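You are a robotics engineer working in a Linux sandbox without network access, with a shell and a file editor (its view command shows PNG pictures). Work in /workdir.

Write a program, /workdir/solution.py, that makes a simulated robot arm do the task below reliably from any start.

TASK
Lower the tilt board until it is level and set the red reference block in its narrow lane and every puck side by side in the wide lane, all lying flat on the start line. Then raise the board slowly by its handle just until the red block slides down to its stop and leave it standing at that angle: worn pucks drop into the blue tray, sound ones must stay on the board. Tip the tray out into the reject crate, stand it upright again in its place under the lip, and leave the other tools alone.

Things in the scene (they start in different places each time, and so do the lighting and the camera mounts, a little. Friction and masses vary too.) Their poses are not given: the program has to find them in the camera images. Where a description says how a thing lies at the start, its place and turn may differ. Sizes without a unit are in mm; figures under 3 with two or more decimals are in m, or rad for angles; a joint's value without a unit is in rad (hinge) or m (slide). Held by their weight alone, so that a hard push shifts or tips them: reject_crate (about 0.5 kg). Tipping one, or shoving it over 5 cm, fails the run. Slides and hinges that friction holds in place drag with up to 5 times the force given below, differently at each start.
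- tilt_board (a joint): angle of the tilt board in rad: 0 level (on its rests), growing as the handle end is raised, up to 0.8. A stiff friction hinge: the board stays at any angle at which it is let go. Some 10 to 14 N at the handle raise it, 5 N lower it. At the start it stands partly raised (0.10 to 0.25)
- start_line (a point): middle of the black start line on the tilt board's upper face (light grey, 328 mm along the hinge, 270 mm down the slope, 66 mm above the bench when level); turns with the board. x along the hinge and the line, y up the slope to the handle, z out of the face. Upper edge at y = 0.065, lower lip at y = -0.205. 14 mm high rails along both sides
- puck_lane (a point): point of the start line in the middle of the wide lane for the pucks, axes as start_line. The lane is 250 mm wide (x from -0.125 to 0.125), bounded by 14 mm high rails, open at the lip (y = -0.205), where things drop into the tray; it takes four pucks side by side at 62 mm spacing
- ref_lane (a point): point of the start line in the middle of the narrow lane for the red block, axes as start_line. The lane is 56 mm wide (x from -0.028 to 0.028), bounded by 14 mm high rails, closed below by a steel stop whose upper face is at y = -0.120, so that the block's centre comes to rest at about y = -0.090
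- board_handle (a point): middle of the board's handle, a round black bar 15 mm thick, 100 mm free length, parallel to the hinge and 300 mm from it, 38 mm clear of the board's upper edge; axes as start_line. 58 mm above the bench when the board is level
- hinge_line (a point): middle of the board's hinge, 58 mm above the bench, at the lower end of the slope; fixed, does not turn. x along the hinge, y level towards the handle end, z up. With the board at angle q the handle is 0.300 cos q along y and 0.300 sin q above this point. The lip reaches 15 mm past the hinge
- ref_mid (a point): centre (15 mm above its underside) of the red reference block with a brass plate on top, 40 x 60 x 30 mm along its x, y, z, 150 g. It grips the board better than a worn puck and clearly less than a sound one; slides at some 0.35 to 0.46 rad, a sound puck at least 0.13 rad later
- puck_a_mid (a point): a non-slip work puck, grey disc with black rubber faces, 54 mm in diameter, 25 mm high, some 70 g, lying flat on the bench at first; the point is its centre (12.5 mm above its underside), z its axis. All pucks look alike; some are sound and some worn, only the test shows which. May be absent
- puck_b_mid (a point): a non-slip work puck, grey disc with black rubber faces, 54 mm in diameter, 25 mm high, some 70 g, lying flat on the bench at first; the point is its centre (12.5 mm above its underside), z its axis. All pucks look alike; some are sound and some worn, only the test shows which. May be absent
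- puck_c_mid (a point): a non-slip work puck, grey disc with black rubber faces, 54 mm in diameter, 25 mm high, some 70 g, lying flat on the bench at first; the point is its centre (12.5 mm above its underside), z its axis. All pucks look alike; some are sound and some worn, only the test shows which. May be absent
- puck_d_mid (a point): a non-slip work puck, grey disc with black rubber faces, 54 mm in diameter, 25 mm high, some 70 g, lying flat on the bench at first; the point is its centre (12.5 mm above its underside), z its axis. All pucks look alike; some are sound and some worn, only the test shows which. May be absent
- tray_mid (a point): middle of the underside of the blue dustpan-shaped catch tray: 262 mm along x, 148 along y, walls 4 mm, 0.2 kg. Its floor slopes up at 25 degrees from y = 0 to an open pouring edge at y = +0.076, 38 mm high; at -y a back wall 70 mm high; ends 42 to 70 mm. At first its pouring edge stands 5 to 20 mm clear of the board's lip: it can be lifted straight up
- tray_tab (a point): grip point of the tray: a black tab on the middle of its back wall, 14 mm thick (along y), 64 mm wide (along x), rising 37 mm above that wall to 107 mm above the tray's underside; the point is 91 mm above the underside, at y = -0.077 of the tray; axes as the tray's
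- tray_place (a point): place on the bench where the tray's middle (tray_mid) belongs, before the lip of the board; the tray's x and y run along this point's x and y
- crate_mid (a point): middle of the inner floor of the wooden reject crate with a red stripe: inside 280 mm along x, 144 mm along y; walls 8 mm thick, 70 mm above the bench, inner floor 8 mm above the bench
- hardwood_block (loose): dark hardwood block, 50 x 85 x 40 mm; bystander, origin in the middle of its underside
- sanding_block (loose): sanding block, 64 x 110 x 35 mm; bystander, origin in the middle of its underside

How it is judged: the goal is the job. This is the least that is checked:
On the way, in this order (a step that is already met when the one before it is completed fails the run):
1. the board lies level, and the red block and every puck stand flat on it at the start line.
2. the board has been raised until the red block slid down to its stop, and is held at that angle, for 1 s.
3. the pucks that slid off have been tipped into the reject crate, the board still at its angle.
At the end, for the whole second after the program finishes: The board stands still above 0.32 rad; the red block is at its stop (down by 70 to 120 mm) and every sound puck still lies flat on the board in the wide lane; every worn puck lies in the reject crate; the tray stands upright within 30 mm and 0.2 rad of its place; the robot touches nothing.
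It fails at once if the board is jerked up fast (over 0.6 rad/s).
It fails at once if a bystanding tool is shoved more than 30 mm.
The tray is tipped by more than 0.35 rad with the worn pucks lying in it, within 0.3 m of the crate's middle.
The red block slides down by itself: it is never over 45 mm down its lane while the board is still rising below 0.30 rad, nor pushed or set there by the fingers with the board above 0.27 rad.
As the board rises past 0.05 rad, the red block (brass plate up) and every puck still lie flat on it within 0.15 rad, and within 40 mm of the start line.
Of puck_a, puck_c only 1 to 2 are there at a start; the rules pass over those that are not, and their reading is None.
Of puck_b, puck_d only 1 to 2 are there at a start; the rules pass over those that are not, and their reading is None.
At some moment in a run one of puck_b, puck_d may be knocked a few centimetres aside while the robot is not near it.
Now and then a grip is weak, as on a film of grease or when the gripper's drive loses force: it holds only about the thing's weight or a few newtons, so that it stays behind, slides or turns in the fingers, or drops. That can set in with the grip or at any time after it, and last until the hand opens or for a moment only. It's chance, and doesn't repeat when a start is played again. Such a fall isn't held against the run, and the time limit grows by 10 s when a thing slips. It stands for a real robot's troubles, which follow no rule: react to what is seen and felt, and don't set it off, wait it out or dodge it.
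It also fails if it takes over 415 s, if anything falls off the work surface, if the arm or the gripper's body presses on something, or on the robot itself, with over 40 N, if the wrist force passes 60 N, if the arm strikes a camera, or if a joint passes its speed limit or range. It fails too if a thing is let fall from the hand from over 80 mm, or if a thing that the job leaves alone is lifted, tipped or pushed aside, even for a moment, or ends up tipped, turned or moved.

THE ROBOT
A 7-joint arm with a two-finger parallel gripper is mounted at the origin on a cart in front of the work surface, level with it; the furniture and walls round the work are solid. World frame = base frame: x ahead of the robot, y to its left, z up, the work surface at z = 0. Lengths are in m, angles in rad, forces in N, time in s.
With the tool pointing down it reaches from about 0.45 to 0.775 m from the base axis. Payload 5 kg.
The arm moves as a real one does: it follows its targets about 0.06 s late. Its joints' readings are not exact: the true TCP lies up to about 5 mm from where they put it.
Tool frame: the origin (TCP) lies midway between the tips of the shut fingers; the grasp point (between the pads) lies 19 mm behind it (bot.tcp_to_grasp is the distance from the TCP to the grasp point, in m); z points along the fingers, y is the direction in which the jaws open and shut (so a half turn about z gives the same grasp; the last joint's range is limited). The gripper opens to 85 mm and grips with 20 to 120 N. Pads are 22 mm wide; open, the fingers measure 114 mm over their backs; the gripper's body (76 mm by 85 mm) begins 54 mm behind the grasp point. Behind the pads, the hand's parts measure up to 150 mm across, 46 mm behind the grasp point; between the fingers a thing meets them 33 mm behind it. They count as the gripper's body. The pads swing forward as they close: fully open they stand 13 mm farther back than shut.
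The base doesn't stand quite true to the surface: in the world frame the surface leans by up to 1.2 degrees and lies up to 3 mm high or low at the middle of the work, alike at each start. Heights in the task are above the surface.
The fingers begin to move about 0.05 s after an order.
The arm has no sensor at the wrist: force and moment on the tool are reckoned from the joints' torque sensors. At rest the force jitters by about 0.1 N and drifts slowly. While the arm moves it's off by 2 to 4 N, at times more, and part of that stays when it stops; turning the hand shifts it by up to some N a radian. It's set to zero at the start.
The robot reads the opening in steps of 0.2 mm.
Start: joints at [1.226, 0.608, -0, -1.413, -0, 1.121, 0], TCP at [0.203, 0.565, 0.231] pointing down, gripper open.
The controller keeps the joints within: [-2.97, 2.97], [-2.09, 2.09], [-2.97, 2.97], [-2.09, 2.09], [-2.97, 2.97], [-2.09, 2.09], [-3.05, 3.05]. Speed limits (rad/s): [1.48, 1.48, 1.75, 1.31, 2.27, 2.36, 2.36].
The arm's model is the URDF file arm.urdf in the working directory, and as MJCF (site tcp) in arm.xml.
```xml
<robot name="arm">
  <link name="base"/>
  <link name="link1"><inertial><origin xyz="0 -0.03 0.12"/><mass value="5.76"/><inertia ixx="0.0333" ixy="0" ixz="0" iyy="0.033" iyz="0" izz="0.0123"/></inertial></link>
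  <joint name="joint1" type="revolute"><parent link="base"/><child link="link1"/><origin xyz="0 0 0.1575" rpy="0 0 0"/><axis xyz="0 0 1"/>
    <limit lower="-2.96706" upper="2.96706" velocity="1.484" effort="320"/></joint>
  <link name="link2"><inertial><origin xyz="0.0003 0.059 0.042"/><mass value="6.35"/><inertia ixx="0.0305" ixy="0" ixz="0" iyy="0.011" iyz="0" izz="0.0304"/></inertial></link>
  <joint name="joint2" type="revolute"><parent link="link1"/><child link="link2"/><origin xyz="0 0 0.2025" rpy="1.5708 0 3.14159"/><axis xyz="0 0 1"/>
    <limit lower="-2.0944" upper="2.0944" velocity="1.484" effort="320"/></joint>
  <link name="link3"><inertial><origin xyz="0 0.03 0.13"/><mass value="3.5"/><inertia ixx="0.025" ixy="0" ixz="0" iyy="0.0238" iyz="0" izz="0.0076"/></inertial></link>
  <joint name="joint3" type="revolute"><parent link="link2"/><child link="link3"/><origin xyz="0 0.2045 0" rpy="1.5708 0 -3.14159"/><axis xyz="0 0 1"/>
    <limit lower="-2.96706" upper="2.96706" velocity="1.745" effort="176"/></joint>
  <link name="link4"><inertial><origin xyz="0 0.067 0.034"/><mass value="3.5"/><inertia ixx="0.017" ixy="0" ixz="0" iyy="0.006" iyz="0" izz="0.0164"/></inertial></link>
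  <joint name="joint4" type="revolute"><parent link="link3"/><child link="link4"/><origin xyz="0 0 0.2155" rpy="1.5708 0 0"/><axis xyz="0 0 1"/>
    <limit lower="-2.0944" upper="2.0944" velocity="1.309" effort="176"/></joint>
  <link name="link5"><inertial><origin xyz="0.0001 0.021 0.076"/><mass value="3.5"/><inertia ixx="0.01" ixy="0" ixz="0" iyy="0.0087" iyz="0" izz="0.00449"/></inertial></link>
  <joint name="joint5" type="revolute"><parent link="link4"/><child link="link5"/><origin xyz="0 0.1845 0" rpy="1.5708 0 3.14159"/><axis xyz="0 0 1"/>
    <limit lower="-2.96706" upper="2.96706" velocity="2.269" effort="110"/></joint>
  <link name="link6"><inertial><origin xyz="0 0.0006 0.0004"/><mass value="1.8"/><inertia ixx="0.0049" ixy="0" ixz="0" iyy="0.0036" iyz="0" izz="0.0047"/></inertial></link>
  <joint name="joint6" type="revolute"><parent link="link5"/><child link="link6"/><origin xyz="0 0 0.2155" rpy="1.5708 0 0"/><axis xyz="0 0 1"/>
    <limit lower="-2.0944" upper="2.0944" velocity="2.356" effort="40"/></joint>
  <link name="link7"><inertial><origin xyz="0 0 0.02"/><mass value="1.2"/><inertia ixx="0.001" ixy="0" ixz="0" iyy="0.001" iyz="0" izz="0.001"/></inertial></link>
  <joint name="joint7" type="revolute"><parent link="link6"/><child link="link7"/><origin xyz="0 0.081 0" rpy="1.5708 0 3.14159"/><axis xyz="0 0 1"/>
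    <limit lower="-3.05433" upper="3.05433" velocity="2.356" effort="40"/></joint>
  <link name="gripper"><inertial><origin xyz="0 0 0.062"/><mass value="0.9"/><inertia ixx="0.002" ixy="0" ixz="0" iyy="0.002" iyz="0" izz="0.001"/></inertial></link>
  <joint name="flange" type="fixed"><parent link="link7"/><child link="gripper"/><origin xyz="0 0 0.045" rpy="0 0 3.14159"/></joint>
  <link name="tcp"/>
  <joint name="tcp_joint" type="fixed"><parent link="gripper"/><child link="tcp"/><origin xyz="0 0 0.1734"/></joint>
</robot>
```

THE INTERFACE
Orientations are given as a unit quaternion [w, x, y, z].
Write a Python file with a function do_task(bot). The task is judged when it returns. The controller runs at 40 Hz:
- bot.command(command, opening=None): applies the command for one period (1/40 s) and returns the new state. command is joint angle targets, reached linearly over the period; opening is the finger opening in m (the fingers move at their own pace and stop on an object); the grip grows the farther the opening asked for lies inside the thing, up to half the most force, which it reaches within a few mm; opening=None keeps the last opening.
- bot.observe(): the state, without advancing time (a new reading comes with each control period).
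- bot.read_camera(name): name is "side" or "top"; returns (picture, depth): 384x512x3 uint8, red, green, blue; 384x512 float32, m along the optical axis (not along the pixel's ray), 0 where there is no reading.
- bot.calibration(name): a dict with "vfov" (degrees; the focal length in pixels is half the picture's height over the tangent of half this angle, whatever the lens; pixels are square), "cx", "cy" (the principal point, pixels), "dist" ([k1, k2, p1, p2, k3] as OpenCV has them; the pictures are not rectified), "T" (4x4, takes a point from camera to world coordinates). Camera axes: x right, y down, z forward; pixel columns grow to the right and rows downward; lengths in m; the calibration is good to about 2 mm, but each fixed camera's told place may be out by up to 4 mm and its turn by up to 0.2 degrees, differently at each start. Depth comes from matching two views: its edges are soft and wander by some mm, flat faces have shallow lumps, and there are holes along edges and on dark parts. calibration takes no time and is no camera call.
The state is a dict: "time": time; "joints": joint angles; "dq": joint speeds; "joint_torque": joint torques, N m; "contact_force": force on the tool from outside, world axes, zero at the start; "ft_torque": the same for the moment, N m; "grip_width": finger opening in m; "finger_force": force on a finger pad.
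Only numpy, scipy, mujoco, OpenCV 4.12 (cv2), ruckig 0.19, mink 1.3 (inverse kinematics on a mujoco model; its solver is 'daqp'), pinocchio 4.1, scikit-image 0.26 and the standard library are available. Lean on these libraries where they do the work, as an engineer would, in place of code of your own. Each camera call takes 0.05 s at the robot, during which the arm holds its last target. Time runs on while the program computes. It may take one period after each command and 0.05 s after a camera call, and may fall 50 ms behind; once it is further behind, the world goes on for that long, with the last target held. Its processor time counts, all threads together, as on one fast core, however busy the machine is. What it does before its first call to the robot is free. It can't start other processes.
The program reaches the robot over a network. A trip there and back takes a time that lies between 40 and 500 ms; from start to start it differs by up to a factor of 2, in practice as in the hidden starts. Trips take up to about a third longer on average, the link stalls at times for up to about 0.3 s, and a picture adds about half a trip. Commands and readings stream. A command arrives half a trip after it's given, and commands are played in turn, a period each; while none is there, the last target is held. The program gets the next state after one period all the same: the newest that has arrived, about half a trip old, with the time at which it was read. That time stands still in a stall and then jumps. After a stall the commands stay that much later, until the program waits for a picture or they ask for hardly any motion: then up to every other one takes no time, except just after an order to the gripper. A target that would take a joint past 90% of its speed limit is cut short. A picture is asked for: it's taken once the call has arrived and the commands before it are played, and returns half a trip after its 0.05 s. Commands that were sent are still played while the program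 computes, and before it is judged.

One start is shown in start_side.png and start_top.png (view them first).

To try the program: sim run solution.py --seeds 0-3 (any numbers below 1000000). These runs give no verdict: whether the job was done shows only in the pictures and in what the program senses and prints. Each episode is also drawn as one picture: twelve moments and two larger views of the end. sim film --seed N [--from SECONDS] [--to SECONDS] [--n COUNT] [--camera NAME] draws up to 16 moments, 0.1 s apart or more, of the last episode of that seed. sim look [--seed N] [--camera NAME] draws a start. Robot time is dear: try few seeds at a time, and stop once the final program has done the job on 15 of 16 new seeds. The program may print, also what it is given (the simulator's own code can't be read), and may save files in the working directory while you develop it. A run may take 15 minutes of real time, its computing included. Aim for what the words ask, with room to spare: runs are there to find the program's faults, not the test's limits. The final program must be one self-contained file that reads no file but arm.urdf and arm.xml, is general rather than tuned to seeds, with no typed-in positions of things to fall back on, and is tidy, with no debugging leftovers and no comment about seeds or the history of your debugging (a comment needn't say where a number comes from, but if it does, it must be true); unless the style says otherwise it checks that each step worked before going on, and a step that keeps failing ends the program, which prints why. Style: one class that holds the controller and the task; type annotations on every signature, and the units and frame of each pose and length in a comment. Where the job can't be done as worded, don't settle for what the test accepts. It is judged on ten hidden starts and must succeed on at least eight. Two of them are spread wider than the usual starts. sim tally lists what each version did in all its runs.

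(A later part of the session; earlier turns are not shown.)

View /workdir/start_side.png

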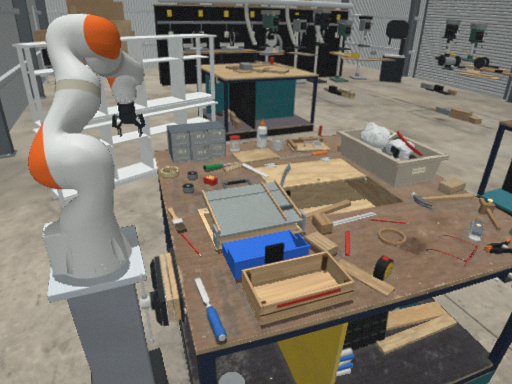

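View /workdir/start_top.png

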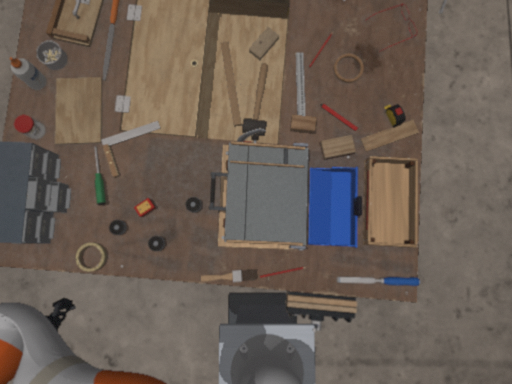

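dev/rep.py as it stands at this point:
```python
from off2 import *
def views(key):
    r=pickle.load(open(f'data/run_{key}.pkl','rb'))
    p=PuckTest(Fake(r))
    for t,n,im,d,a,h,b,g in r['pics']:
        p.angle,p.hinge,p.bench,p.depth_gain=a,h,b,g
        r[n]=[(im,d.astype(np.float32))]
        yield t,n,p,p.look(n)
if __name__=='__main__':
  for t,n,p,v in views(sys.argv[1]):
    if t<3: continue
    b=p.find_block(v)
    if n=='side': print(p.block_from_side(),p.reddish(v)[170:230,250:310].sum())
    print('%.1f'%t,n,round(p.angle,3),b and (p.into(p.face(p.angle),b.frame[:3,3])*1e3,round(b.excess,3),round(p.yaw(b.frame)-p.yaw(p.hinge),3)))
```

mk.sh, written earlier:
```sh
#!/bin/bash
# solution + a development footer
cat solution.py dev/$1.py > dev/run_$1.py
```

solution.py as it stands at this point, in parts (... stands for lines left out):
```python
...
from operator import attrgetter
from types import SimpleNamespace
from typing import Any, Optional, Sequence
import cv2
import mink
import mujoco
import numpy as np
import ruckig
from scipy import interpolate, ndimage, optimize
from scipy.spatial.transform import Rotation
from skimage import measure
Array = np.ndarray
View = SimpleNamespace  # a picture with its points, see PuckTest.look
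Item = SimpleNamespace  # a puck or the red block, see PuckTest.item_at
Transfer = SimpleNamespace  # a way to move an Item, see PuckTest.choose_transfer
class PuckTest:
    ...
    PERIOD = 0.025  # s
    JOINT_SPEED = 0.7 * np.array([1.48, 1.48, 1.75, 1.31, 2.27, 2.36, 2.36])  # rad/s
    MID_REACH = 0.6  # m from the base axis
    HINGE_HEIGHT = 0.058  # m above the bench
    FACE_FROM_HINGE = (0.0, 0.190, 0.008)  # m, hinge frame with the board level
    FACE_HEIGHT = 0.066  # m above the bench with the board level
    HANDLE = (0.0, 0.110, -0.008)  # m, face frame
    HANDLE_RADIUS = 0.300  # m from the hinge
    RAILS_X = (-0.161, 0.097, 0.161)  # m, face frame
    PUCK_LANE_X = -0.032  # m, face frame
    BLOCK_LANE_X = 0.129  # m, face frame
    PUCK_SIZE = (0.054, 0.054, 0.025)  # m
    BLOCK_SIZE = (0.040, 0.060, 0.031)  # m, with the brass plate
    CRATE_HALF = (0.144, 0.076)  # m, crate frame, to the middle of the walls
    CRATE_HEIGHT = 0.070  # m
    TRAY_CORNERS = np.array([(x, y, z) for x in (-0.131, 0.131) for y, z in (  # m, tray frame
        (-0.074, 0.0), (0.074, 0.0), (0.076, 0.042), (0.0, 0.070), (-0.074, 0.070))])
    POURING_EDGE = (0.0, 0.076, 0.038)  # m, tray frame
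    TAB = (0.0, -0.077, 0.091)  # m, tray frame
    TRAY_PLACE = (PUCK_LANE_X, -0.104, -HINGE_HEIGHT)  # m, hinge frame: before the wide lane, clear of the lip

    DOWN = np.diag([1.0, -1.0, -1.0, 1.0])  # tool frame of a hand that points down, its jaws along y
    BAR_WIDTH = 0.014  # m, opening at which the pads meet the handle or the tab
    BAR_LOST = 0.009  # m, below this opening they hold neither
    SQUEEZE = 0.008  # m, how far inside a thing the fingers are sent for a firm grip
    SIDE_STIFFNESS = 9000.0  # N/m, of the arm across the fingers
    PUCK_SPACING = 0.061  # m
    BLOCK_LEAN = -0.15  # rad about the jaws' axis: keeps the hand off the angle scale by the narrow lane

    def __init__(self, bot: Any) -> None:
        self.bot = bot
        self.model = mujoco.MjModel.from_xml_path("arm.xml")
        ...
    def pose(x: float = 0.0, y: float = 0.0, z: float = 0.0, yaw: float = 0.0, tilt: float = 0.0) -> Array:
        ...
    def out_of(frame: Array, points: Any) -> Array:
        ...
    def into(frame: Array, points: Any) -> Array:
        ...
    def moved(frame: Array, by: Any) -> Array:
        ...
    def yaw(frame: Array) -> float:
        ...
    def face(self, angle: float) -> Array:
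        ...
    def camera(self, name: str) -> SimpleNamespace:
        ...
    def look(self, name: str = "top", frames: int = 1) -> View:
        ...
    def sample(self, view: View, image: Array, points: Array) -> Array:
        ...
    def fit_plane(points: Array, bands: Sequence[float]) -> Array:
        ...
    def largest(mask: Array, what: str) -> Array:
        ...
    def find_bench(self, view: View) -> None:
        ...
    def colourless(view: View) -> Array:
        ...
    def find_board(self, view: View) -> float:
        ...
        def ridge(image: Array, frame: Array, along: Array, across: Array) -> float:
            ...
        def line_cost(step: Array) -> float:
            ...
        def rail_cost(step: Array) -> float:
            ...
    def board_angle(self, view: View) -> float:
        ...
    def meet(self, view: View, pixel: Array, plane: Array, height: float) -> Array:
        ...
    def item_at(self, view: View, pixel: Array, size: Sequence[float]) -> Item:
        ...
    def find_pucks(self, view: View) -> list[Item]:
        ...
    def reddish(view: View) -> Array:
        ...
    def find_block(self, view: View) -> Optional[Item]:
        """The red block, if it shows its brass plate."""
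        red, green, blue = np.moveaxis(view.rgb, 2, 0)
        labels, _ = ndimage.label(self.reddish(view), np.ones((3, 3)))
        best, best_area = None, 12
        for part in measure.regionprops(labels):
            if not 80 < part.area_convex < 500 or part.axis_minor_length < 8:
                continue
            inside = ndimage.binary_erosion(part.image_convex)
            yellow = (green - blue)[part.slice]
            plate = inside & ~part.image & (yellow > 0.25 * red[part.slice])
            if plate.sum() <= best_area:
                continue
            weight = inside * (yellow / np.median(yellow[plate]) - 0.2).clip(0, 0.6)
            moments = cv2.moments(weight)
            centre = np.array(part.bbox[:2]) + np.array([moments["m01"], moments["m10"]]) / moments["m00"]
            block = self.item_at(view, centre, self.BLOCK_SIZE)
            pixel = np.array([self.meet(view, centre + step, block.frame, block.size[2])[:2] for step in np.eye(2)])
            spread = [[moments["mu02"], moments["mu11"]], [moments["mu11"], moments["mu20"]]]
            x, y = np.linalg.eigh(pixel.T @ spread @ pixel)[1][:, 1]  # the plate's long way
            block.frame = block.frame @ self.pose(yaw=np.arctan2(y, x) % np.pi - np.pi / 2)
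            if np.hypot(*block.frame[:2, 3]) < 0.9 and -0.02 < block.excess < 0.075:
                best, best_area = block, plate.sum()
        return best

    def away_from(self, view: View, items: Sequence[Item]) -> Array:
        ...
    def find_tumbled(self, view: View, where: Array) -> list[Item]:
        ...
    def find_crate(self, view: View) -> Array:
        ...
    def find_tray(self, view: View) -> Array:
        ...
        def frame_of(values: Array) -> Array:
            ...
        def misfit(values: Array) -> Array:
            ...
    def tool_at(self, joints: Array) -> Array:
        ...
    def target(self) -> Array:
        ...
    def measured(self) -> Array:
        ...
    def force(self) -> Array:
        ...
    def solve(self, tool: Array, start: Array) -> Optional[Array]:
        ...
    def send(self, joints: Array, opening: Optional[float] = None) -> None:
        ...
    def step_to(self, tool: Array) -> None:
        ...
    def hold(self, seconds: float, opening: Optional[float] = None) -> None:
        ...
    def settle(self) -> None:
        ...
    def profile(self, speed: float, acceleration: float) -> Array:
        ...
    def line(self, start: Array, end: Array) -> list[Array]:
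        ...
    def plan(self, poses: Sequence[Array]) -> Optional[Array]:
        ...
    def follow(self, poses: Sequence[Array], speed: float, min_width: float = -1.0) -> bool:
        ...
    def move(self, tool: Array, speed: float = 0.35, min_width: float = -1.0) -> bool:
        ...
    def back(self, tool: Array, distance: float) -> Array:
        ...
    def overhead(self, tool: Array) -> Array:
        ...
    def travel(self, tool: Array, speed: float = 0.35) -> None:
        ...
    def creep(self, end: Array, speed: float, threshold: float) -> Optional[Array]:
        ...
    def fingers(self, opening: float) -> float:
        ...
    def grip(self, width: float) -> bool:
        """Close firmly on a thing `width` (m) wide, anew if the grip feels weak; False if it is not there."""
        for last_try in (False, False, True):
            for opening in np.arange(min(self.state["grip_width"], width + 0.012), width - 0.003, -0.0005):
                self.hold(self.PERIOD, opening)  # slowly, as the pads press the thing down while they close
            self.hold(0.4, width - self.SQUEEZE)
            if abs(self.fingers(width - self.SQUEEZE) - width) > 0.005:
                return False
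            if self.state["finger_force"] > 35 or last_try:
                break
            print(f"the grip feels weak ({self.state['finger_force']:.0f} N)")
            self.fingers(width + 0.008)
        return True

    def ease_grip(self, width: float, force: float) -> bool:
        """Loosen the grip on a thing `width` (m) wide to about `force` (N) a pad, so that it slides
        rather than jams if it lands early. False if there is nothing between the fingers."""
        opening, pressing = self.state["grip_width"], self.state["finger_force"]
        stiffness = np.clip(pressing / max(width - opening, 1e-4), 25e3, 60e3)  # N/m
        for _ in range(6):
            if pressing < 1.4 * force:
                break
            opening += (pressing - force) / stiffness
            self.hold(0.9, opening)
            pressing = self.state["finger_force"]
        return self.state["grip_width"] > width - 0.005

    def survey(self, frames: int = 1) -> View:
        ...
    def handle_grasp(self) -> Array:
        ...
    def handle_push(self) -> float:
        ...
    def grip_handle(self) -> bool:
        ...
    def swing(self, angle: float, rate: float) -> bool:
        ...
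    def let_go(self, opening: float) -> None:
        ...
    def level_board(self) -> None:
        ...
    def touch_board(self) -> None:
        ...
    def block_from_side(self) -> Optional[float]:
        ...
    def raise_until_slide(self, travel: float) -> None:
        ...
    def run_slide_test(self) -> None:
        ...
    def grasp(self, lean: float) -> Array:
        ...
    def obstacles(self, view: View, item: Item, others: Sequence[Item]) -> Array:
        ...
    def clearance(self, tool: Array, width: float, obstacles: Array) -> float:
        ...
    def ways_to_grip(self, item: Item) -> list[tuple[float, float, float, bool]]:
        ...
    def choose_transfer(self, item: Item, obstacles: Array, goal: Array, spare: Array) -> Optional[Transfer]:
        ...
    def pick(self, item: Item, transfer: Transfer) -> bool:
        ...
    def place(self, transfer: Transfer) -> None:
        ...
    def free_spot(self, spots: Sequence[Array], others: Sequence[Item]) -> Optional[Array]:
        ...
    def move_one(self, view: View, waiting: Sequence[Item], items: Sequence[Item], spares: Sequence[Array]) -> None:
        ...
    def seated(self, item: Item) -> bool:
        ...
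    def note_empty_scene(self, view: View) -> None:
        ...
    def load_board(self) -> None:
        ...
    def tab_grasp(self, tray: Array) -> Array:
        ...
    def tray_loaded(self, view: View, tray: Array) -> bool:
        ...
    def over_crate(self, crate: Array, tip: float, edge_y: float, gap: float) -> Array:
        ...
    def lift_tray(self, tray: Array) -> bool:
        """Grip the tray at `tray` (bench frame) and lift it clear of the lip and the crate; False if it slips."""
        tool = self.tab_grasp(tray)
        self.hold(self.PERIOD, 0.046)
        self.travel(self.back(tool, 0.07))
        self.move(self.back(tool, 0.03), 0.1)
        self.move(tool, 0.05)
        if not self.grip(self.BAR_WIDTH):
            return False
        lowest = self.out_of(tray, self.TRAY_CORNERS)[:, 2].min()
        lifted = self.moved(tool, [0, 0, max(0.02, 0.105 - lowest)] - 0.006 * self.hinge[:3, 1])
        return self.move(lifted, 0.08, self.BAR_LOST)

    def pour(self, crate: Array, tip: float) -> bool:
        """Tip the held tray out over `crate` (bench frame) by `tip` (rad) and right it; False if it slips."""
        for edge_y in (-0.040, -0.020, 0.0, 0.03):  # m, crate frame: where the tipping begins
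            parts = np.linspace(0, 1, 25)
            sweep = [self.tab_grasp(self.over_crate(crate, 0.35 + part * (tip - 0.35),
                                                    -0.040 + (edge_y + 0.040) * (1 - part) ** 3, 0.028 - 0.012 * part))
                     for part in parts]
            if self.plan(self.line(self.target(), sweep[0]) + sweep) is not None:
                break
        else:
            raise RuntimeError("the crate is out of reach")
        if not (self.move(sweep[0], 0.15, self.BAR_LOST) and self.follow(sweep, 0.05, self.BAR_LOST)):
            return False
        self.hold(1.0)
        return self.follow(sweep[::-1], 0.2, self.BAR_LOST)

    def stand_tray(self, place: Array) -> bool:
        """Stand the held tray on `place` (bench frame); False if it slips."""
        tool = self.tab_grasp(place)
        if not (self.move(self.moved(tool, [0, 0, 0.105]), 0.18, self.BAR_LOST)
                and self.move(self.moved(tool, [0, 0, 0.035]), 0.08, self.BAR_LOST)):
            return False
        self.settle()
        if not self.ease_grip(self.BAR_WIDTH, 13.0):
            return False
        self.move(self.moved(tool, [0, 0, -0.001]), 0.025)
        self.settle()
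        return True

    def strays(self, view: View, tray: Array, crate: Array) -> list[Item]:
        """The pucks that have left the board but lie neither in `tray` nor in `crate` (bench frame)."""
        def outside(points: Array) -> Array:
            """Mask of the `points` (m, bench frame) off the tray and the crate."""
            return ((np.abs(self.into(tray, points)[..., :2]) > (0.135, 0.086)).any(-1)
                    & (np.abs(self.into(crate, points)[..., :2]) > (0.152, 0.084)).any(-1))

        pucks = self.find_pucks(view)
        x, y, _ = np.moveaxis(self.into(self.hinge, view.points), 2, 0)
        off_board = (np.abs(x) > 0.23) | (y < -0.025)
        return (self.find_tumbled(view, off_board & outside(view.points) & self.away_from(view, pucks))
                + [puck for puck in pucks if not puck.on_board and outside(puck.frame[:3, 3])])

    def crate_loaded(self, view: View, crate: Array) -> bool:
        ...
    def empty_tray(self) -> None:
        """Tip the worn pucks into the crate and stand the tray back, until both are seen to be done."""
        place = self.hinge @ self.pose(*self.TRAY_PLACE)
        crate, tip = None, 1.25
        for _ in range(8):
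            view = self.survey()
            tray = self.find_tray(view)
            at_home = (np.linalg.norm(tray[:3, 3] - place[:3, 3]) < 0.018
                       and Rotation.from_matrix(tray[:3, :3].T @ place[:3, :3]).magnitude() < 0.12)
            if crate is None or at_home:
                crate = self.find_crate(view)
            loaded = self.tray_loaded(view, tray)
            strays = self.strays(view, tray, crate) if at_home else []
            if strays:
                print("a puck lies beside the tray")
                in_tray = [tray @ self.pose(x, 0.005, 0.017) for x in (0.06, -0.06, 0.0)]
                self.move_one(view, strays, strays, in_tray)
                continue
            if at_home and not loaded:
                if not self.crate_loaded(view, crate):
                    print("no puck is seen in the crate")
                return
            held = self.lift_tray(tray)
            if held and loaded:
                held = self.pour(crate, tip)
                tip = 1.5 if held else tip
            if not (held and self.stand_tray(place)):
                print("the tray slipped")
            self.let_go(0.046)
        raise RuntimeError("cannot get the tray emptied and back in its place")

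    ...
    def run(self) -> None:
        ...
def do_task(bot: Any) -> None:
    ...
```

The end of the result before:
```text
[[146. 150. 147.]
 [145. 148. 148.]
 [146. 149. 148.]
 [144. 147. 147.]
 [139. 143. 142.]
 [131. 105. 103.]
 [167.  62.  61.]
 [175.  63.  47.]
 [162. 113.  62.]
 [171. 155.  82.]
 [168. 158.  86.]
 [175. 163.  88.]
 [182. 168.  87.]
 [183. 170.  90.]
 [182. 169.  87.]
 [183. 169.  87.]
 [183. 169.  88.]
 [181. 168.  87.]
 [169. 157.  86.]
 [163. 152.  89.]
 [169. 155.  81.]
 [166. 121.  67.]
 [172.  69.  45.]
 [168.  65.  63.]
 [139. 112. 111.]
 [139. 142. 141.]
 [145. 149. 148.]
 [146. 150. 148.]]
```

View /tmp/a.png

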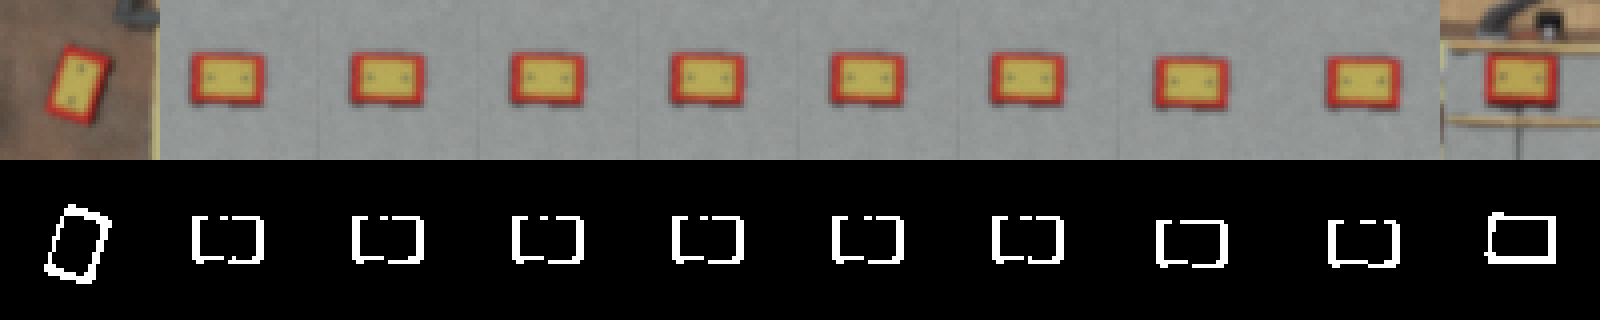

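```bash
cd /workdir; python3 - <<'E'
s=open('solution.py').read()
i=s.index("        labels, _ = ndimage.label(self.reddish(view), np.ones((3, 3)))");j=s.index("            block = self.item_at(view, centre, self.BLOCK_SIZE)")
s=s[:i]+'''        yellow = green - blue
        labels, _ = ndimage.label(ndimage.binary_opening((green > 0.62 * red) & (blue < 0.7 * green)))
        best, best_border = None, 0.25
        for part in measure.regionprops(labels):
            top, left, bottom, right = part.bbox
            if not 45 < part.area < 300 or min(top, left) < 3:
                continue
            window = np.s_[top - 3:bottom + 3, left - 3:right + 3]
            plate = ndimage.binary_fill_holes(labels[window] == part.label)
            border = np.mean((red[window] > 1.7 * green[window])[ndimage.binary_dilation(plate, iterations=2) & ~plate])
            if border < best_border:
                continue
            weight = (yellow[window] / np.median(yellow[window][plate]) - 0.25).clip(0, 0.5)
            moments = cv2.moments(weight * ndimage.binary_dilation(plate))
            centre = np.array([top, left]) - 3 + np.array([moments["m01"], moments["m10"]]) / moments["m00"]
'''+s[j:]
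s=s.replace("best, best_area = block, plate.sum()","best, best_border = block, border").replace('"""The red block, if it shows its brass plate."""','"""The red block, if it shows its brass plate: a yellow patch with a red border."""')
open('solution.py','w').write(s)
open('/tmp/sol_dbg.py','w').write(s.replace("            if border < best_border:","            if border>.08: print('%d:%.2f'%(part.area,border),end=' ')\n            if border < best_border:"))
E
cat > dev/rep2.py <<'E'
import sys; sys.path.insert(0,'/tmp')
import sol_dbg; sys.modules['solution']=sol_dbg
from rep import *
for f in sorted(glob.glob('data/run_*')):
    key=f[9:-4];print(key)
    for t,n,p,v in views(key):
        if t<3 or n!='top': continue
        b=p.find_block(v)
        print(b and '(%.1f %.1f %.2f)'%(*(p.into(p.face(p.angle),b.frame[:3,3])[:2]*1e3),p.yaw(b.frame)-p.yaw(p.hinge)),end=' | ')
    print()
    S=np.array(pickle.load(open(f,'rb'))['states']);o=.085;since=0;ev=[];was=False
    for s in S:
        if s[6]>=0 and s[6]!=o:o=s[6];since=s[0]
        weak=s[4]-o>.003 and s[0]-since>.9 and s[5]<50
        if weak!=was: ev.append('%s%.1f(+%.1f w%.0f ff%.0f)'%('WEAK' if weak else 'end',s[0],s[0]-since,s[4]*1e3,s[5]))
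        was=weak
    print(ev)
E
python3 dev/rep2.py
```

```text
4004_286
98:0.85 (-58.4 200.7 -0.95) | 98:0.85 (-58.4 201.5 -0.95) | 109:0.89 (129.7 -1.6 -0.02) | 109:0.89 (129.7 -1.5 -0.01) | 109:0.89 (129.7 -1.6 -0.01) | 109:0.89 (129.6 -1.6 -0.02) | 97:0.87 (129.5 -90.3 0.07) | 97:0.86 (129.4 -90.0 0.07) | 95:0.84 (129.5 -90.2 0.05) | 
[]
4030_420
110:0.87 (-92.3 174.2 0.17) | 110:0.89 (-92.3 174.9 0.17) | 113:0.74 (-31.8 -121.0 0.02) | 105:0.87 (130.2 -0.6 -0.03) | 106:0.89 (130.1 -0.6 -0.04) | 106:0.89 (130.1 -0.6 -0.04) | 106:0.89 (130.1 -0.6 -0.04) | 106:0.89 (130.1 -0.5 -0.04) | 106:0.88 (130.1 -0.6 -0.04) | 90:0.82 (129.6 -89.2 0.02) | 90:0.82 (129.7 -89.7 0.02) | 90:0.82 (129.7 -89.6 0.02) | 
['WEAK98.8(+1.2 w53 ff33)', 'end99.1(+1.5 w49 ff0)']
4040_345
111:0.88 (-30.2 327.9 -0.52) | 111:0.88 (-30.2 328.6 -0.52) | 118:0.70 (126.9 -1.1 -0.04) | 118:0.71 (126.9 -1.1 -0.04) | 117:0.72 (126.9 -1.1 -0.04) | 119:0.74 (127.0 -1.0 -0.05) | 118:0.72 (126.9 -1.1 -0.04) | 104:0.86 (126.7 -88.4 0.04) | 104:0.86 (126.9 -89.4 0.04) | 104:0.86 (126.9 -89.4 0.04) | 
['WEAK145.5(+4.7 w53 ff16)', 'end145.7(+4.9 w52 ff65)', 'WEAK203.3(+0.9 w14 ff12)', 'end203.4(+0.0 w14 ff12)']
4127_153
106:0.93 (-68.5 243.1 -0.85) | 105:0.91 (-68.6 243.8 -0.84) | 112:0.84 (129.5 -0.6 0.04) | 112:0.85 (129.5 -0.6 0.05) | 111:0.84 (129.5 -0.6 0.04) | 112:0.83 (129.5 -0.7 0.04) | 94:0.72 (130.1 -89.0 0.02) | 94:0.74 (130.0 -89.1 0.02) | 93:0.71 (130.1 -89.1 0.02) | 
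['WEAK184.5(+2.9 w13 ff31)', 'end184.6(+3.0 w13 ff64)']
4164_319
106:0.83 (-148.6 191.9 -0.31) | 106:0.79 (-148.6 192.6 -0.31) | 105:0.66 (127.4 -1.2 -0.02) | 105:0.61 (127.4 -1.2 -0.02) | 105:0.63 (127.5 -1.2 -0.02) | 102:0.74 (126.7 -89.8 0.01) | 103:0.76 (126.6 -89.6 0.01) | 103:0.74 (126.6 -89.7 0.01) | 
['WEAK94.5(+0.9 w54 ff6)', 'end94.5(+0.0 w54 ff6)']
4285_284
101:0.86 (-151.1 240.1 -1.05) | 102:0.89 (-151.2 240.8 -1.04) | 108:0.79 (130.6 -0.5 -0.02) | 106:0.76 (130.6 -0.4 -0.02) | 107:0.78 (130.6 -0.4 -0.02) | 107:0.78 (130.6 -0.4 -0.02) | 96:0.90 (130.2 -89.4 0.03) | 97:0.87 (130.5 -90.1 0.02) | 97:0.90 (130.5 -90.1 0.02) | 
['WEAK189.1(+0.9 w14 ff10)', 'end189.2(+0.0 w14 ff10)']
4304_342
110:0.94 (-111.4 151.5 1.34) | 110:0.93 (-111.4 152.3 1.34) | 120:0.86 (-31.6 -124.6 0.01) | 120:0.86 (-31.7 -124.7 0.01) | 120:0.86 (-31.7 -124.7 0.01) | 120:0.86 (-31.6 -124.7 0.01) | 120:0.86 (-31.7 -124.6 0.01) | 120:0.86 (-31.6 -124.7 0.01) | 120:0.85 (-31.7 -124.6 0.01) | 120:0.86 (-31.4 -124.7 0.03) | 113:0.88 (130.1 -1.5 -0.02) | 113:0.89 (130.0 -1.5 -0.03) | 113:0.87 (130.1 -1.6 -0.02) | 113:0.88 (130.1 -1.5 -0.03) | 99:0.95 (129.4 -89.3 0.01) | 99:0.95 (129.5 -89.8 0.01) | 99:0.95 (129.5 -89.7 0.01) | 
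['WEAK56.8(+0.9 w40 ff5)', 'end56.8(+0.0 w40 ff5)', 'WEAK186.7(+1.2 w59 ff43)', 'end190.3(+0.0 w59 ff36)']
4305_457
113:0.87 (-38.0 337.0 -1.39) | 113:0.88 (-38.0 337.8 -1.40) | 116:0.83 (131.3 -0.5 0.00) | 116:0.85 (131.3 -0.5 0.00) | 115:0.85 (131.2 -0.5 -0.00) | 99:0.86 (130.9 -89.0 0.00) | 99:0.83 (130.9 -89.3 0.00) | 98:0.82 (131.0 -89.2 0.00) | 
['WEAK54.9(+1.0 w59 ff33)', 'end55.0(+0.0 w59 ff33)', 'WEAK80.8(+2.3 w53 ff16)', 'end80.9(+2.4 w52 ff68)']
```

```bash
cd /workdir; mv data/log_* data/run_* data/old; cat dev/log.py > dev/inj.py; cat >> dev/inj.py <<'E'


def inject(p,rec):
    key='%.0f'%(rec['top_cal']['T'][0,3]*1e4)
    mode={'4286':'carry','4305':'pour','4164':'back','4004':'limp','4285':'tumble','4127':'handle','4130':'edge','4304':'bar'}[key]
    print('mode',mode)
    send=p.send; st=dict(arm=None,n=0)
    def send2(j,o=None):
        if st['arm'] and st['arm'][0]():
            o=st['arm'][1]; st['arm']=None; rec['events'].append('%6.1f INJECT'%p.state['time']); print('inject at %.1f'%p.state['time'])
            if o>.02:
                for _ in range(14): send(j,o)
                o=o-.03 if o>.05 else .006
        send(j,o)
    p.send=send2
    hy=lambda:p.into(p.hinge,p.target()[:3,3])[1]
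    tilt=lambda:np.arccos(min(1,-p.target()[2,2]))
    def before(name,cond,o,times=(0,)):
        f=getattr(p,name);c=[0]
        def g(*a):
            if c[0] in times: st['arm']=(cond,o)
            c[0]+=1; return f(*a)
        setattr(p,name,g)
    def start():
        v=p.look('top',2);p.find_bench(v);p.angle=p.find_board(v);p.puck_count=len(p.find_pucks(v));p.level_board();p.touch_board()
    def tray_run():
        start();p.note_empty_scene(p.survey());p.empty_tray()
    def item_run():
        start();p.load_board()
    if mode=='carry': before('pour',lambda:hy()<-.27,.03);p.run=tray_run
    if mode=='pour': before('pour',lambda:tilt()>.9,.03);p.run=tray_run
    if mode=='back': before('stand_tray',lambda:hy()>-.23,.03);p.run=tray_run
    if mode=='limp': before('pour',lambda:True,.0165);p.run=tray_run
    if mode=='handle': before('place',lambda:hy()<.305,.075,(0,2));p.run=item_run
    if mode=='edge': before('place',lambda:hy()<.335,.075,(0,2));p.run=item_run
    if mode=='bar':
        before('level_board',lambda:p.angle<.1,.03);before('raise_until_slide',lambda:p.angle>.2,.03)
    if mode=='tumble':
        def run():
            start();v=p.survey();p.note_empty_scene(v);p.note_empty_scene=lambda v:None
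            for it in (p.find_block(v),p.find_pucks(v)[0]):
                F=it.frame if it.size==p.BLOCK_SIZE else p.pose(*it.frame[:3,3])
                tr=Transfer(start=F@p.grasp(.6),end=F@p.pose(z=.006)@p.grasp(-.8),width=it.size[1])
                if p.pick(it,tr):p.place(tr)
            p.load_board()
        p.run=run
E
dev/mk.sh inj; (time sim run dev/run_inj.py --seeds 1,7,9,10) 2>&1 | tail -60
```

```text
seed 1: stopped at 86.73 s: the force at the wrist passed 60 N (86.73 s, 0.53 s of it while the program computed)
  peaks (forces smoothed over 0.04 s; joint_speed as a share of its limit): {'wrist_N': 60.6, 'joint_speed': 0.4}
  printed:
    mode carry
    a puck lies beside the tray
    a puck lies beside the tray
seed 7: stopped at 89.13 s: the force at the wrist passed 60 N (89.13 s, 0.48 s of it while the program computed)
  peaks (forces smoothed over 0.04 s; joint_speed as a share of its limit): {'wrist_N': 62.11, 'joint_speed': 0.47}
  printed:
    mode pour
    a puck lies beside the tray
    a puck lies beside the tray
seed 9: stopped at 84.42 s: the force at the wrist passed 60 N (84.42 s, 0.52 s of it while the program computed)
  peaks (forces smoothed over 0.04 s; joint_speed as a share of its limit): {'wrist_N': 62.23, 'joint_speed': 0.5}
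  printed:
    mode limp
    a puck lies beside the tray
    a puck lies beside the tray
seed 10: stopped at 84.43 s: the force at the wrist passed 60 N (84.43 s, 0.53 s of it while the program computed)
  peaks (forces smoothed over 0.04 s; joint_speed as a share of its limit): {'wrist_N': 61.05, 'joint_speed': 0.41}
  printed:
    mode back
    a puck lies beside the tray
    a puck lies beside the tray
seed 1 drawn, picture: /workdir/pics/film_25_1.png
seed 7 drawn, picture: /workdir/pics/film_25_7.png
seed 9 drawn, picture: /workdir/pics/film_25_9.png
seed 10 drawn, picture: /workdir/pics/film_25_10.png
4 run

real	4m16.614s
user	0m0.073s
sys	0m0.035s
```

```bash
cd /workdir; python3 - <<'E'
s=open('solution.py').read()
def rep(a,b):
    global s
    assert s.count(a)==1,(s.count(a),a)
    s=s.replace(a,b)
rep("def strays(self, view: View, tray: Array, crate: Array)","def strays(self, view: View, pucks: Sequence[Item], tray: Array, crate: Array)")
rep('"""The pucks that have left the board but lie neither in `tray` nor in `crate` (bench frame)."""','"""Those of `pucks`, and any on edge, that are off the board, `tray` and `crate` (bench frame)."""')
rep("        pucks = self.find_pucks(view)\n        x, y, _","        x, y, _")
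rep("            strays = self.strays(view, tray, crate) if at_home else []","            pucks = self.find_pucks(view)\n            strays = self.strays(view, pucks, tray, crate) if at_home else []")
rep("in_tray = [tray @ self.pose(x, 0.005, 0.017) for x in (0.06, -0.06, 0.0)]","in_tray = [tray @ self.pose(x, 0.02, 0.029, np.pi / 2) for x in (0.045, -0.045)]  # over the ramp")
rep("self.move_one(view, strays, strays, in_tray)","self.move_one(view, strays, strays + pucks, in_tray)")
open('solution.py','w').write(s)
E
dev/mk.sh inj; (time sim run dev/run_inj.py --seeds 1,7,9,10) 2>&1 | tail -80
```

```text
seed 1: ran (139.13 s, 0.79 s of it while the program computed)
  peaks (forces smoothed over 0.04 s; joint_speed as a share of its limit): {'wrist_N': 26.79, 'joint_speed': 0.67}
  printed:
    mode carry
    a puck lies beside the tray
    a puck lies beside the tray
    inject at 101.0
    the tray slipped
    done
    log 4286_357 wall 350, pictures 9 in 25
seed 7: ran (117.61 s, 0.73 s of it while the program computed)
  peaks (forces smoothed over 0.04 s; joint_speed as a share of its limit): {'wrist_N': 28.73, 'joint_speed': 0.47}
  printed:
    mode pour
    a puck lies beside the tray
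    a puck lies beside the tray
    inject at 108.7
    the tray slipped
    ck (most recent call last):
      File "/workdir/dev/run_inj.py", line 1121, in do_task
        p.run(); print('done')
        ~~~~~^^
      File "/workdir/dev/run_inj.py", line 1153, in tray_run
        start();p.note_empty_scene(p.survey());p.empty_tray()
                                               ~~~~~~~~~~~~^^
      File "/workdir/dev/run_inj.py", line 1039, in empty_tray
        tray = self.find_tray(view)
      File "/workdir/dev/run_inj.py", line 1103, in g
        n=len(rec['states']); f0=p.force(); r=f(*a,**k)
                                              ~^^^^^^^^
      File "/workdir/dev/run_inj.py", line 429, in find_tray
        raise RuntimeError("cannot make out the tray's tab")
    RuntimeError: cannot make out the tray's tab
    
    log 4305_457 wall 300, pictures 8 in 27
seed 9: stopped at 137.20 s: the force at the wrist passed 60 N (137.2 s, 0.75 s of it while the program computed)
  peaks (forces smoothed over 0.04 s; joint_speed as a share of its limit): {'wrist_N': 62.62, 'joint_speed': 0.59}
  printed:
    mode limp
    a puck lies beside the tray
    a puck lies beside the tray
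    a puck lies beside the tray
    inject at 122.2
seed 10: ran (118.42 s, 0.73 s of it while the program computed)
  peaks (forces smoothed over 0.04 s; joint_speed as a share of its limit): {'wrist_N': 26.87, 'joint_speed': 0.66}
  printed:
    mode back
    a puck lies beside the tray
    a puck lies beside the tray
    inject at 110.7
    the tray slipped
    done
    log 4164_319 wall 368, pictures 8 in 21
seed 1 drawn, picture: /workdir/pics/film_29_1.png
seed 7 drawn, picture: /workdir/pics/film_29_7.png
seed 9 drawn, picture: /workdir/pics/film_29_9.png
seed 10 drawn, picture: /workdir/pics/film_29_10.png
4 run

real	6m50.055s
user	0m0.072s
sys	0m0.010s
```

```bash
cd /workdir; tail -n 18 data/log_4286_357.txt data/log_4164_319.txt; sim film --seed 9 --from 121 --to 137.2 --n 12; sim film --seed 7 --from 108 --to 113 --n 12
```

View /workdir/pics/film_29_7.png

View /workdir/pics/film_29_9.png

```text
==> data/log_4286_357.txt <==
  91.6 find_pucks pk0 w71.9 ff0 w[ 566.9 -151. ] e15 w[ 478.2 -187.5] e2
  91.6 find_tumbled pk0 w71.9 ff0 
  98.5 grip pk6 w13.2 ff58 True
 100.2 lift_tray pk11 w12.9 ff64 True
 101.0 INJECT
 101.9 pour pk6 w7.1 ff0 False
 107.9 find_tray pk0 w46.0 ff0 [  -4.9 -219.1   11.1] rot [-0.2 -0.6  2.7]
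 107.9 tray_loaded pk0 w46.0 ff0 True
 107.9 find_pucks pk0 w46.0 ff0 
 115.2 grip pk6 w13.2 ff58 True
 116.0 lift_tray pk10 w13.2 ff58 True
 125.0 pour pk10 w13.2 ff59 True
 129.7 ease_grip pk1 w14.0 ff4 True
 131.8 stand_tray pk7 w14.0 ff6 True
 137.5 find_tray pk0 w46.0 ff0 [ -32.3 -105.6  -58. ] rot [ 0.   0.  -1.4]
 137.5 tray_loaded pk0 w46.0 ff0 False
 137.5 find_pucks pk0 w46.0 ff0 w[ 526.5 -334.6] e9
 137.5 find_tumbled pk0 w46.0 ff0 

==> data/log_4164_319.txt <==
  74.0 creep pk3 w76.0 ff0 free
  76.1 grip pk17 w52.1 ff60 True
  77.2 pick pk18 w51.9 ff63 True
  82.8 ease_grip pk1 w53.6 ff7 True
  86.0 place pk7 w71.9 ff0 None
  89.9 find_tray pk0 w71.9 ff0 [ -35.7 -104.4  -58. ] rot [ 0.   0.  -1.3]
  89.9 tray_loaded pk0 w71.9 ff0 True
  89.9 find_pucks pk0 w71.9 ff0 w[ 566.6 -141. ] e3
  89.9 find_tumbled pk0 w71.9 ff0 
  96.6 grip pk7 w13.2 ff58 True
  98.2 lift_tray pk12 w13.2 ff58 True
 108.6 pour pk6 w13.0 ff61 True
 110.7 INJECT
 111.7 stand_tray pk6 w6.0 ff0 False
 116.8 find_tray pk0 w46.0 ff0 [ -18.7 -103.3  -58. ] rot [  0.    0.  -10.9]
 116.8 tray_loaded pk0 w46.0 ff0 False
 116.8 find_pucks pk0 w46.0 ff0 
 116.8 find_tumbled pk0 w46.0 ff0 
picture: /workdir/pics/part_1_9.png
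picture: /workdir/pics/part_2_7.png
```

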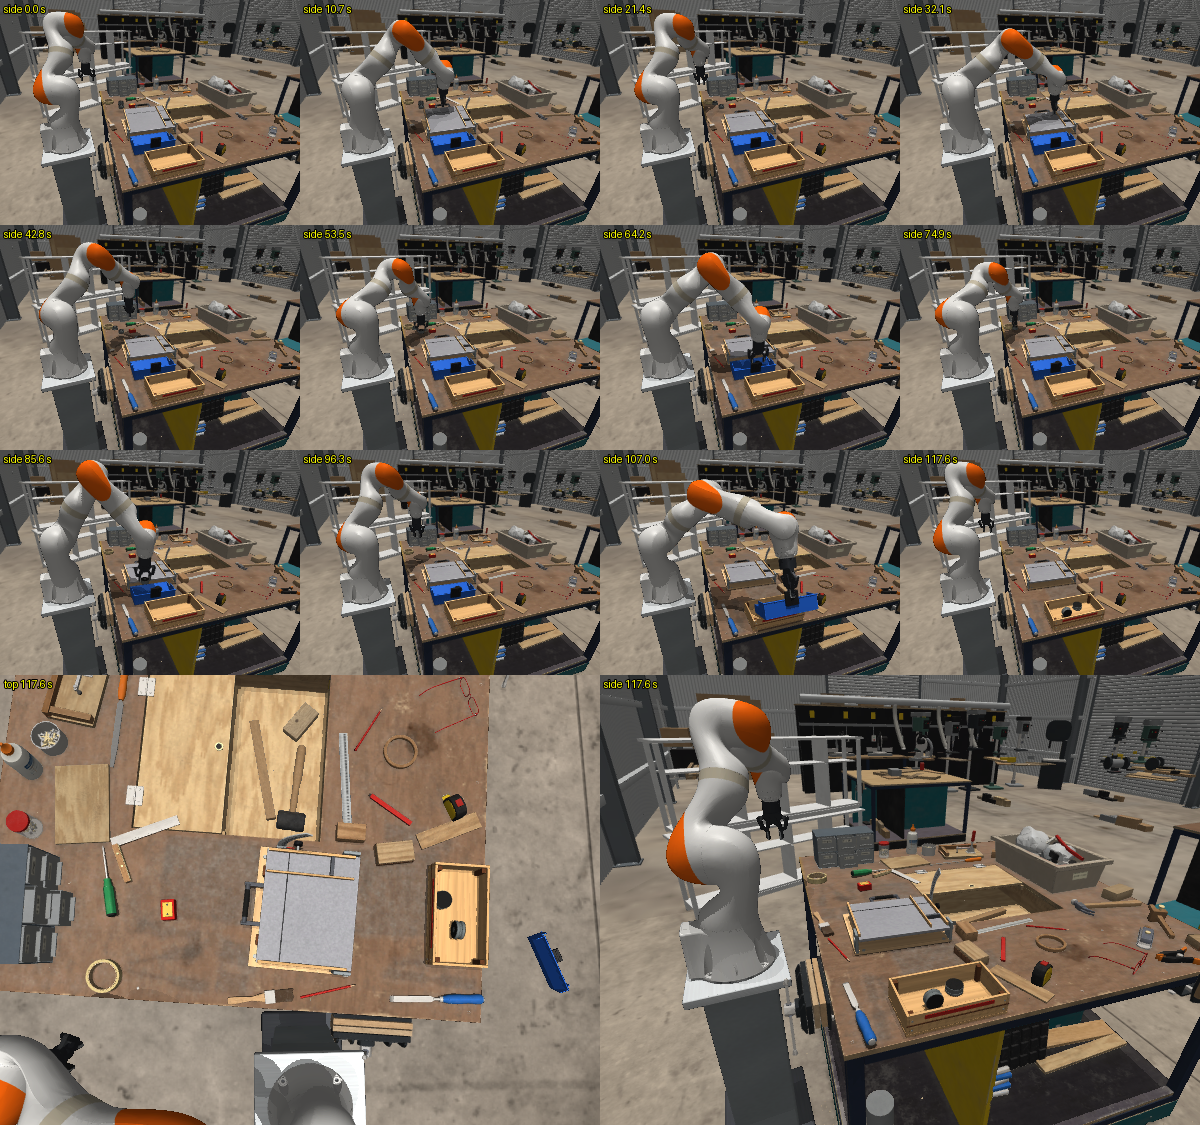

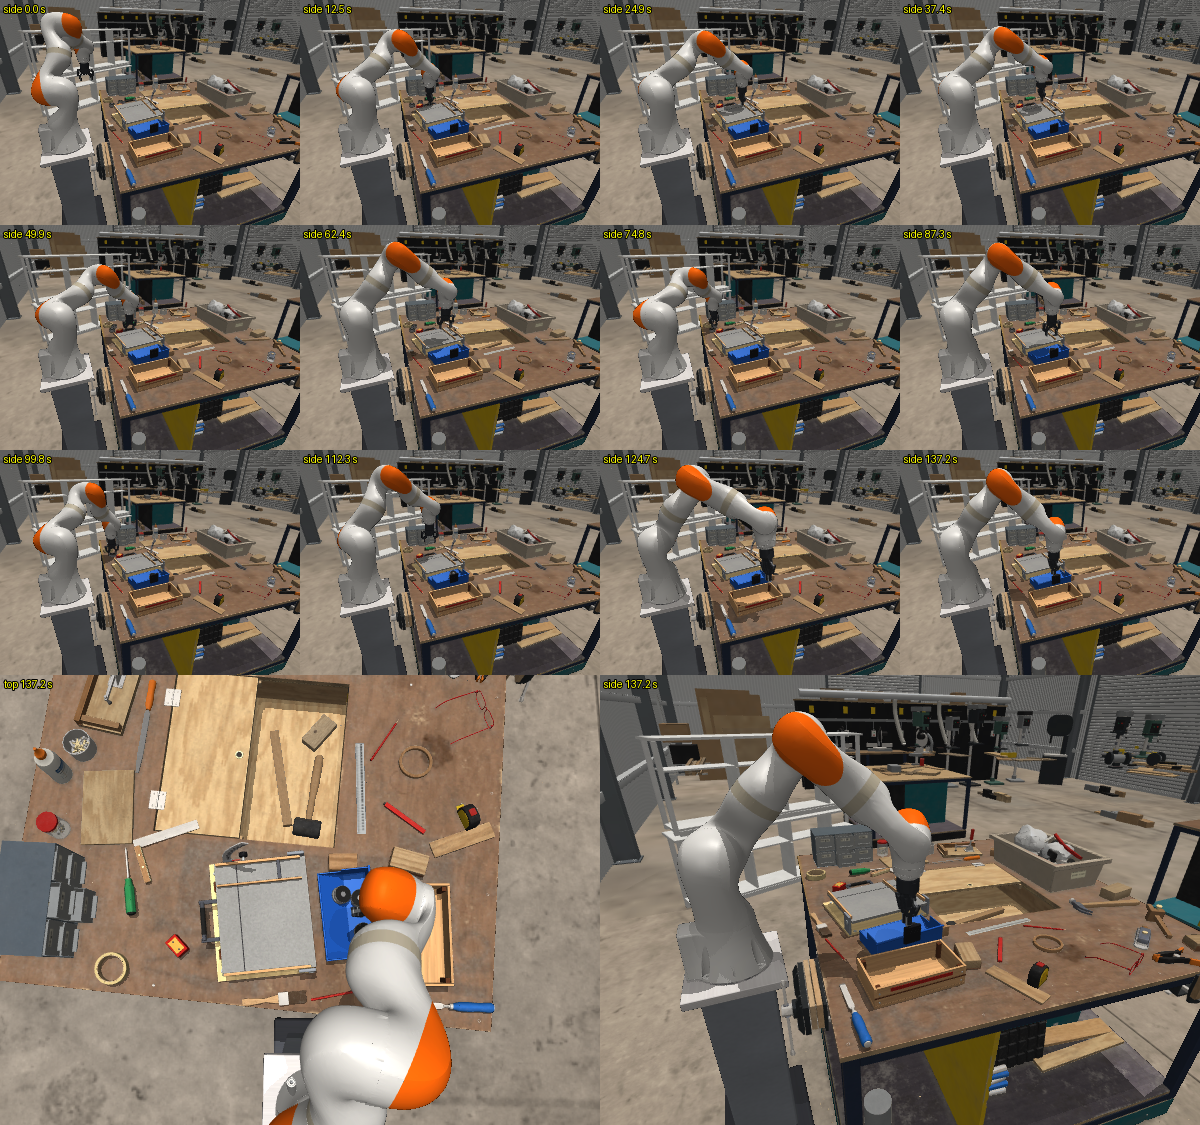

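```bash
cd /workdir; python3 - <<'E'
s=open('solution.py').read()
def rep(a,b):
    global s
    assert s.count(a)==1,(s.count(a),a)
    s=s.replace(a,b)
def cut(a,b,new):
    global s
    i=s.index(a);j=s.index(b,i);s=s[:i]+new+s[j:]
cut("    def pour(self","    def stand_tray",'''    def pour(self, crate: Array, tip: float) -> bool:
        """Tip the held tray out over `crate` (bench frame) by `tip` (rad) and right it; False if it slips.

        The pouring edge draws back only as the tray tips, which keeps the tray's weight over the crate.
        """
        sweep = []
        for angle in np.linspace(0.25, tip, 25):
            early = np.exp(-((angle - 0.25) / 0.28) ** 2)
            sweep.append(self.tab_grasp(self.over_crate(crate, angle, -0.022 + 0.06 * early, 0.016 + 0.012 * early)))
        if not (self.move(sweep[0], 0.15, self.BAR_LOST) and self.follow(sweep, 0.06, self.BAR_LOST)):
            return False
        self.hold(1.0)
        return self.follow(sweep[::-1], 0.2, self.BAR_LOST)

''')
rep('''        return self.state["grip_width"] > width - 0.005

    def survey''','''        return self.state["grip_width"] > width - 0.005 and pressing > 0.2

    def survey''')
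rep('''self.state["finger_force"] > 35 or last_try''','''self.state["finger_force"] > self.FIRM or last_try''')
rep("    SIDE_STIFFNESS =","    FIRM = 35.0  # N a pad; a sound grip gives about 60\n    SIDE_STIFFNESS =")
rep('''        return self.move(lifted, 0.08, self.BAR_LOST)
''','''        held = self.move(lifted, 0.08, self.BAR_LOST)
        self.settle()
        return held and self.state["grip_width"] > self.BAR_LOST
''')
rep('''            if held and loaded:
                held = self.pour''','''            if held and self.state["finger_force"] < self.FIRM:
                print("the grip on the tray has weakened: standing it down for a new one")
            elif held and loaded:
                held = self.pour''')
open('solution.py','w').write(s)
E
python3 dev/kin.py 12 2>&1 | tail -12; dev/mk.sh inj; (time sim run dev/run_inj.py --seeds 2,3,6,7) 2>&1 | tail -80
```

```text
ok [0.61 0.2 ] 0.05
ok [0.66 0.21] 0.05
ok [0.6  0.17] 0.02
ok [0.68 0.17] 0.02
ok [0.65 0.2 ] 0.02
ok [0.59 0.16] 0.02
ok [0.65 0.19] 0.02
ok [0.66 0.18] 0.02
ok [0.53 0.2 ] 0.04
ok [0.61 0.2 ] 0.02
ok [0.7  0.15] 0.02
ok [0.57 0.21] 0.02
    the thing slipped out on the way
seed 3: ran (68.15 s, 0.24 s of it while the program computed)
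  peaks (forces smoothed over 0.04 s; joint_speed as a share of its limit): {'wrist_N': 27.42, 'joint_speed': 0.57}
  printed:
    mode tumble
    en(rec['states']); f0=p.force(); r=f(*a,**k)
                                              ~^^^^^^^^
      File "/workdir/dev/run_inj.py", line 856, in pick
        self.travel(self.back(tool, 0.07))
        ~~~~~~~~~~~^^^^^^^^^^^^^^^^^^^^^^^
      File "/workdir/dev/run_inj.py", line 555, in travel
        self.move(stop, speed)
        ~~~~~~~~~^^^^^^^^^^^^^
      File "/workdir/dev/run_inj.py", line 540, in move
        return self.follow(self.line(self.target(), tool), speed, min_width)
               ~~~~~~~~~~~^^^^^^^^^^^^^^^^^^^^^^^^^^^^^^^^^^^^^^^^^^^^^^^^^^
      File "/workdir/dev/run_inj.py", line 526, in follow
        raise RuntimeError(f"cannot reach {np.round(poses[-1][:3, 3], 3)}")
    RuntimeError: cannot reach [0.6 0.5 0.1]
    
    log 4285_284 wall 157, pictures 4 in 12
seed 6: ran (132.83 s, 0.67 s of it while the program computed)
  peaks (forces smoothed over 0.04 s; joint_speed as a share of its limit): {'wrist_N': 23.0, 'joint_speed': 0.55}
  printed:
    mode handle
    inject at 57.9
    the thing slipped out on the way
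    the grip feels weak (4 N)
    the grip feels weak (29 N)
    inject at 103.8
    the thing slipped out on the way
    Traceback (most recent call last):
      File "/workdir/dev/run_inj.py", line 1124, in do_task
        p.run(); print('done')
        ~~~~~^^
      File "/workdir/dev/run_inj.py", line 1158, in item_run
        start();p.load_board()
                ~~~~~~~~~~~~^^
      File "/workdir/dev/run_inj.py", line 947, in load_board
        self.move_one(view, waiting, items, spares)
        ~~~~~~~~~~~~~^^^^^^^^^^^^^^^^^^^^^^^^^^^^^^
      File "/workdir/dev/run_inj.py", line 909, in move_one
        raise RuntimeError(f"no way to move the thing at {np.round(waiting[0].frame[:3, 3], 3)}")
    RuntimeError: no way to move the thing at [0.7 0.3 0. ]
    
    log 4127_153 wall 335, pictures 8 in 20
seed 7: ran (117.38 s, 0.57 s of it while the program computed)
  peaks (forces smoothed over 0.04 s; joint_speed as a share of its limit): {'wrist_N': 28.73, 'joint_speed': 0.48}
  printed:
    mode pour
    a puck lies beside the tray
    a puck lies beside the tray
    inject at 108.7
    the tray slipped
    back (most recent call last):
      File "/workdir/dev/run_inj.py", line 1124, in do_task
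        p.run(); print('done')
        ~~~~~^^
      File "/workdir/dev/run_inj.py", line 1156, in tray_run
        start();p.note_empty_scene(p.survey());p.empty_tray()
                                               ~~~~~~~~~~~~^^
      File "/workdir/dev/run_inj.py", line 1040, in empty_tray
        tray = self.find_tray(view)
      File "/workdir/dev/run_inj.py", line 1106, in g
        n=len(rec['states']); f0=p.force(); r=f(*a,**k)
                                              ~^^^^^^^^
      File "/workdir/dev/run_inj.py", line 397, in find_tray
        raise RuntimeError("cannot see enough of the tray")
    RuntimeError: cannot see enough of the tray
    
    log 4305_457 wall 295, pictures 8 in 21
seed 2 drawn, picture: /workdir/pics/film_33_2.png
seed 3 drawn, picture: /workdir/pics/film_33_3.png
seed 6 drawn, picture: /workdir/pics/film_33_6.png
seed 7 drawn, picture: /workdir/pics/film_33_7.png
4 run

real	6m12.735s
user	0m0.079s
sys	0m0.012s
```

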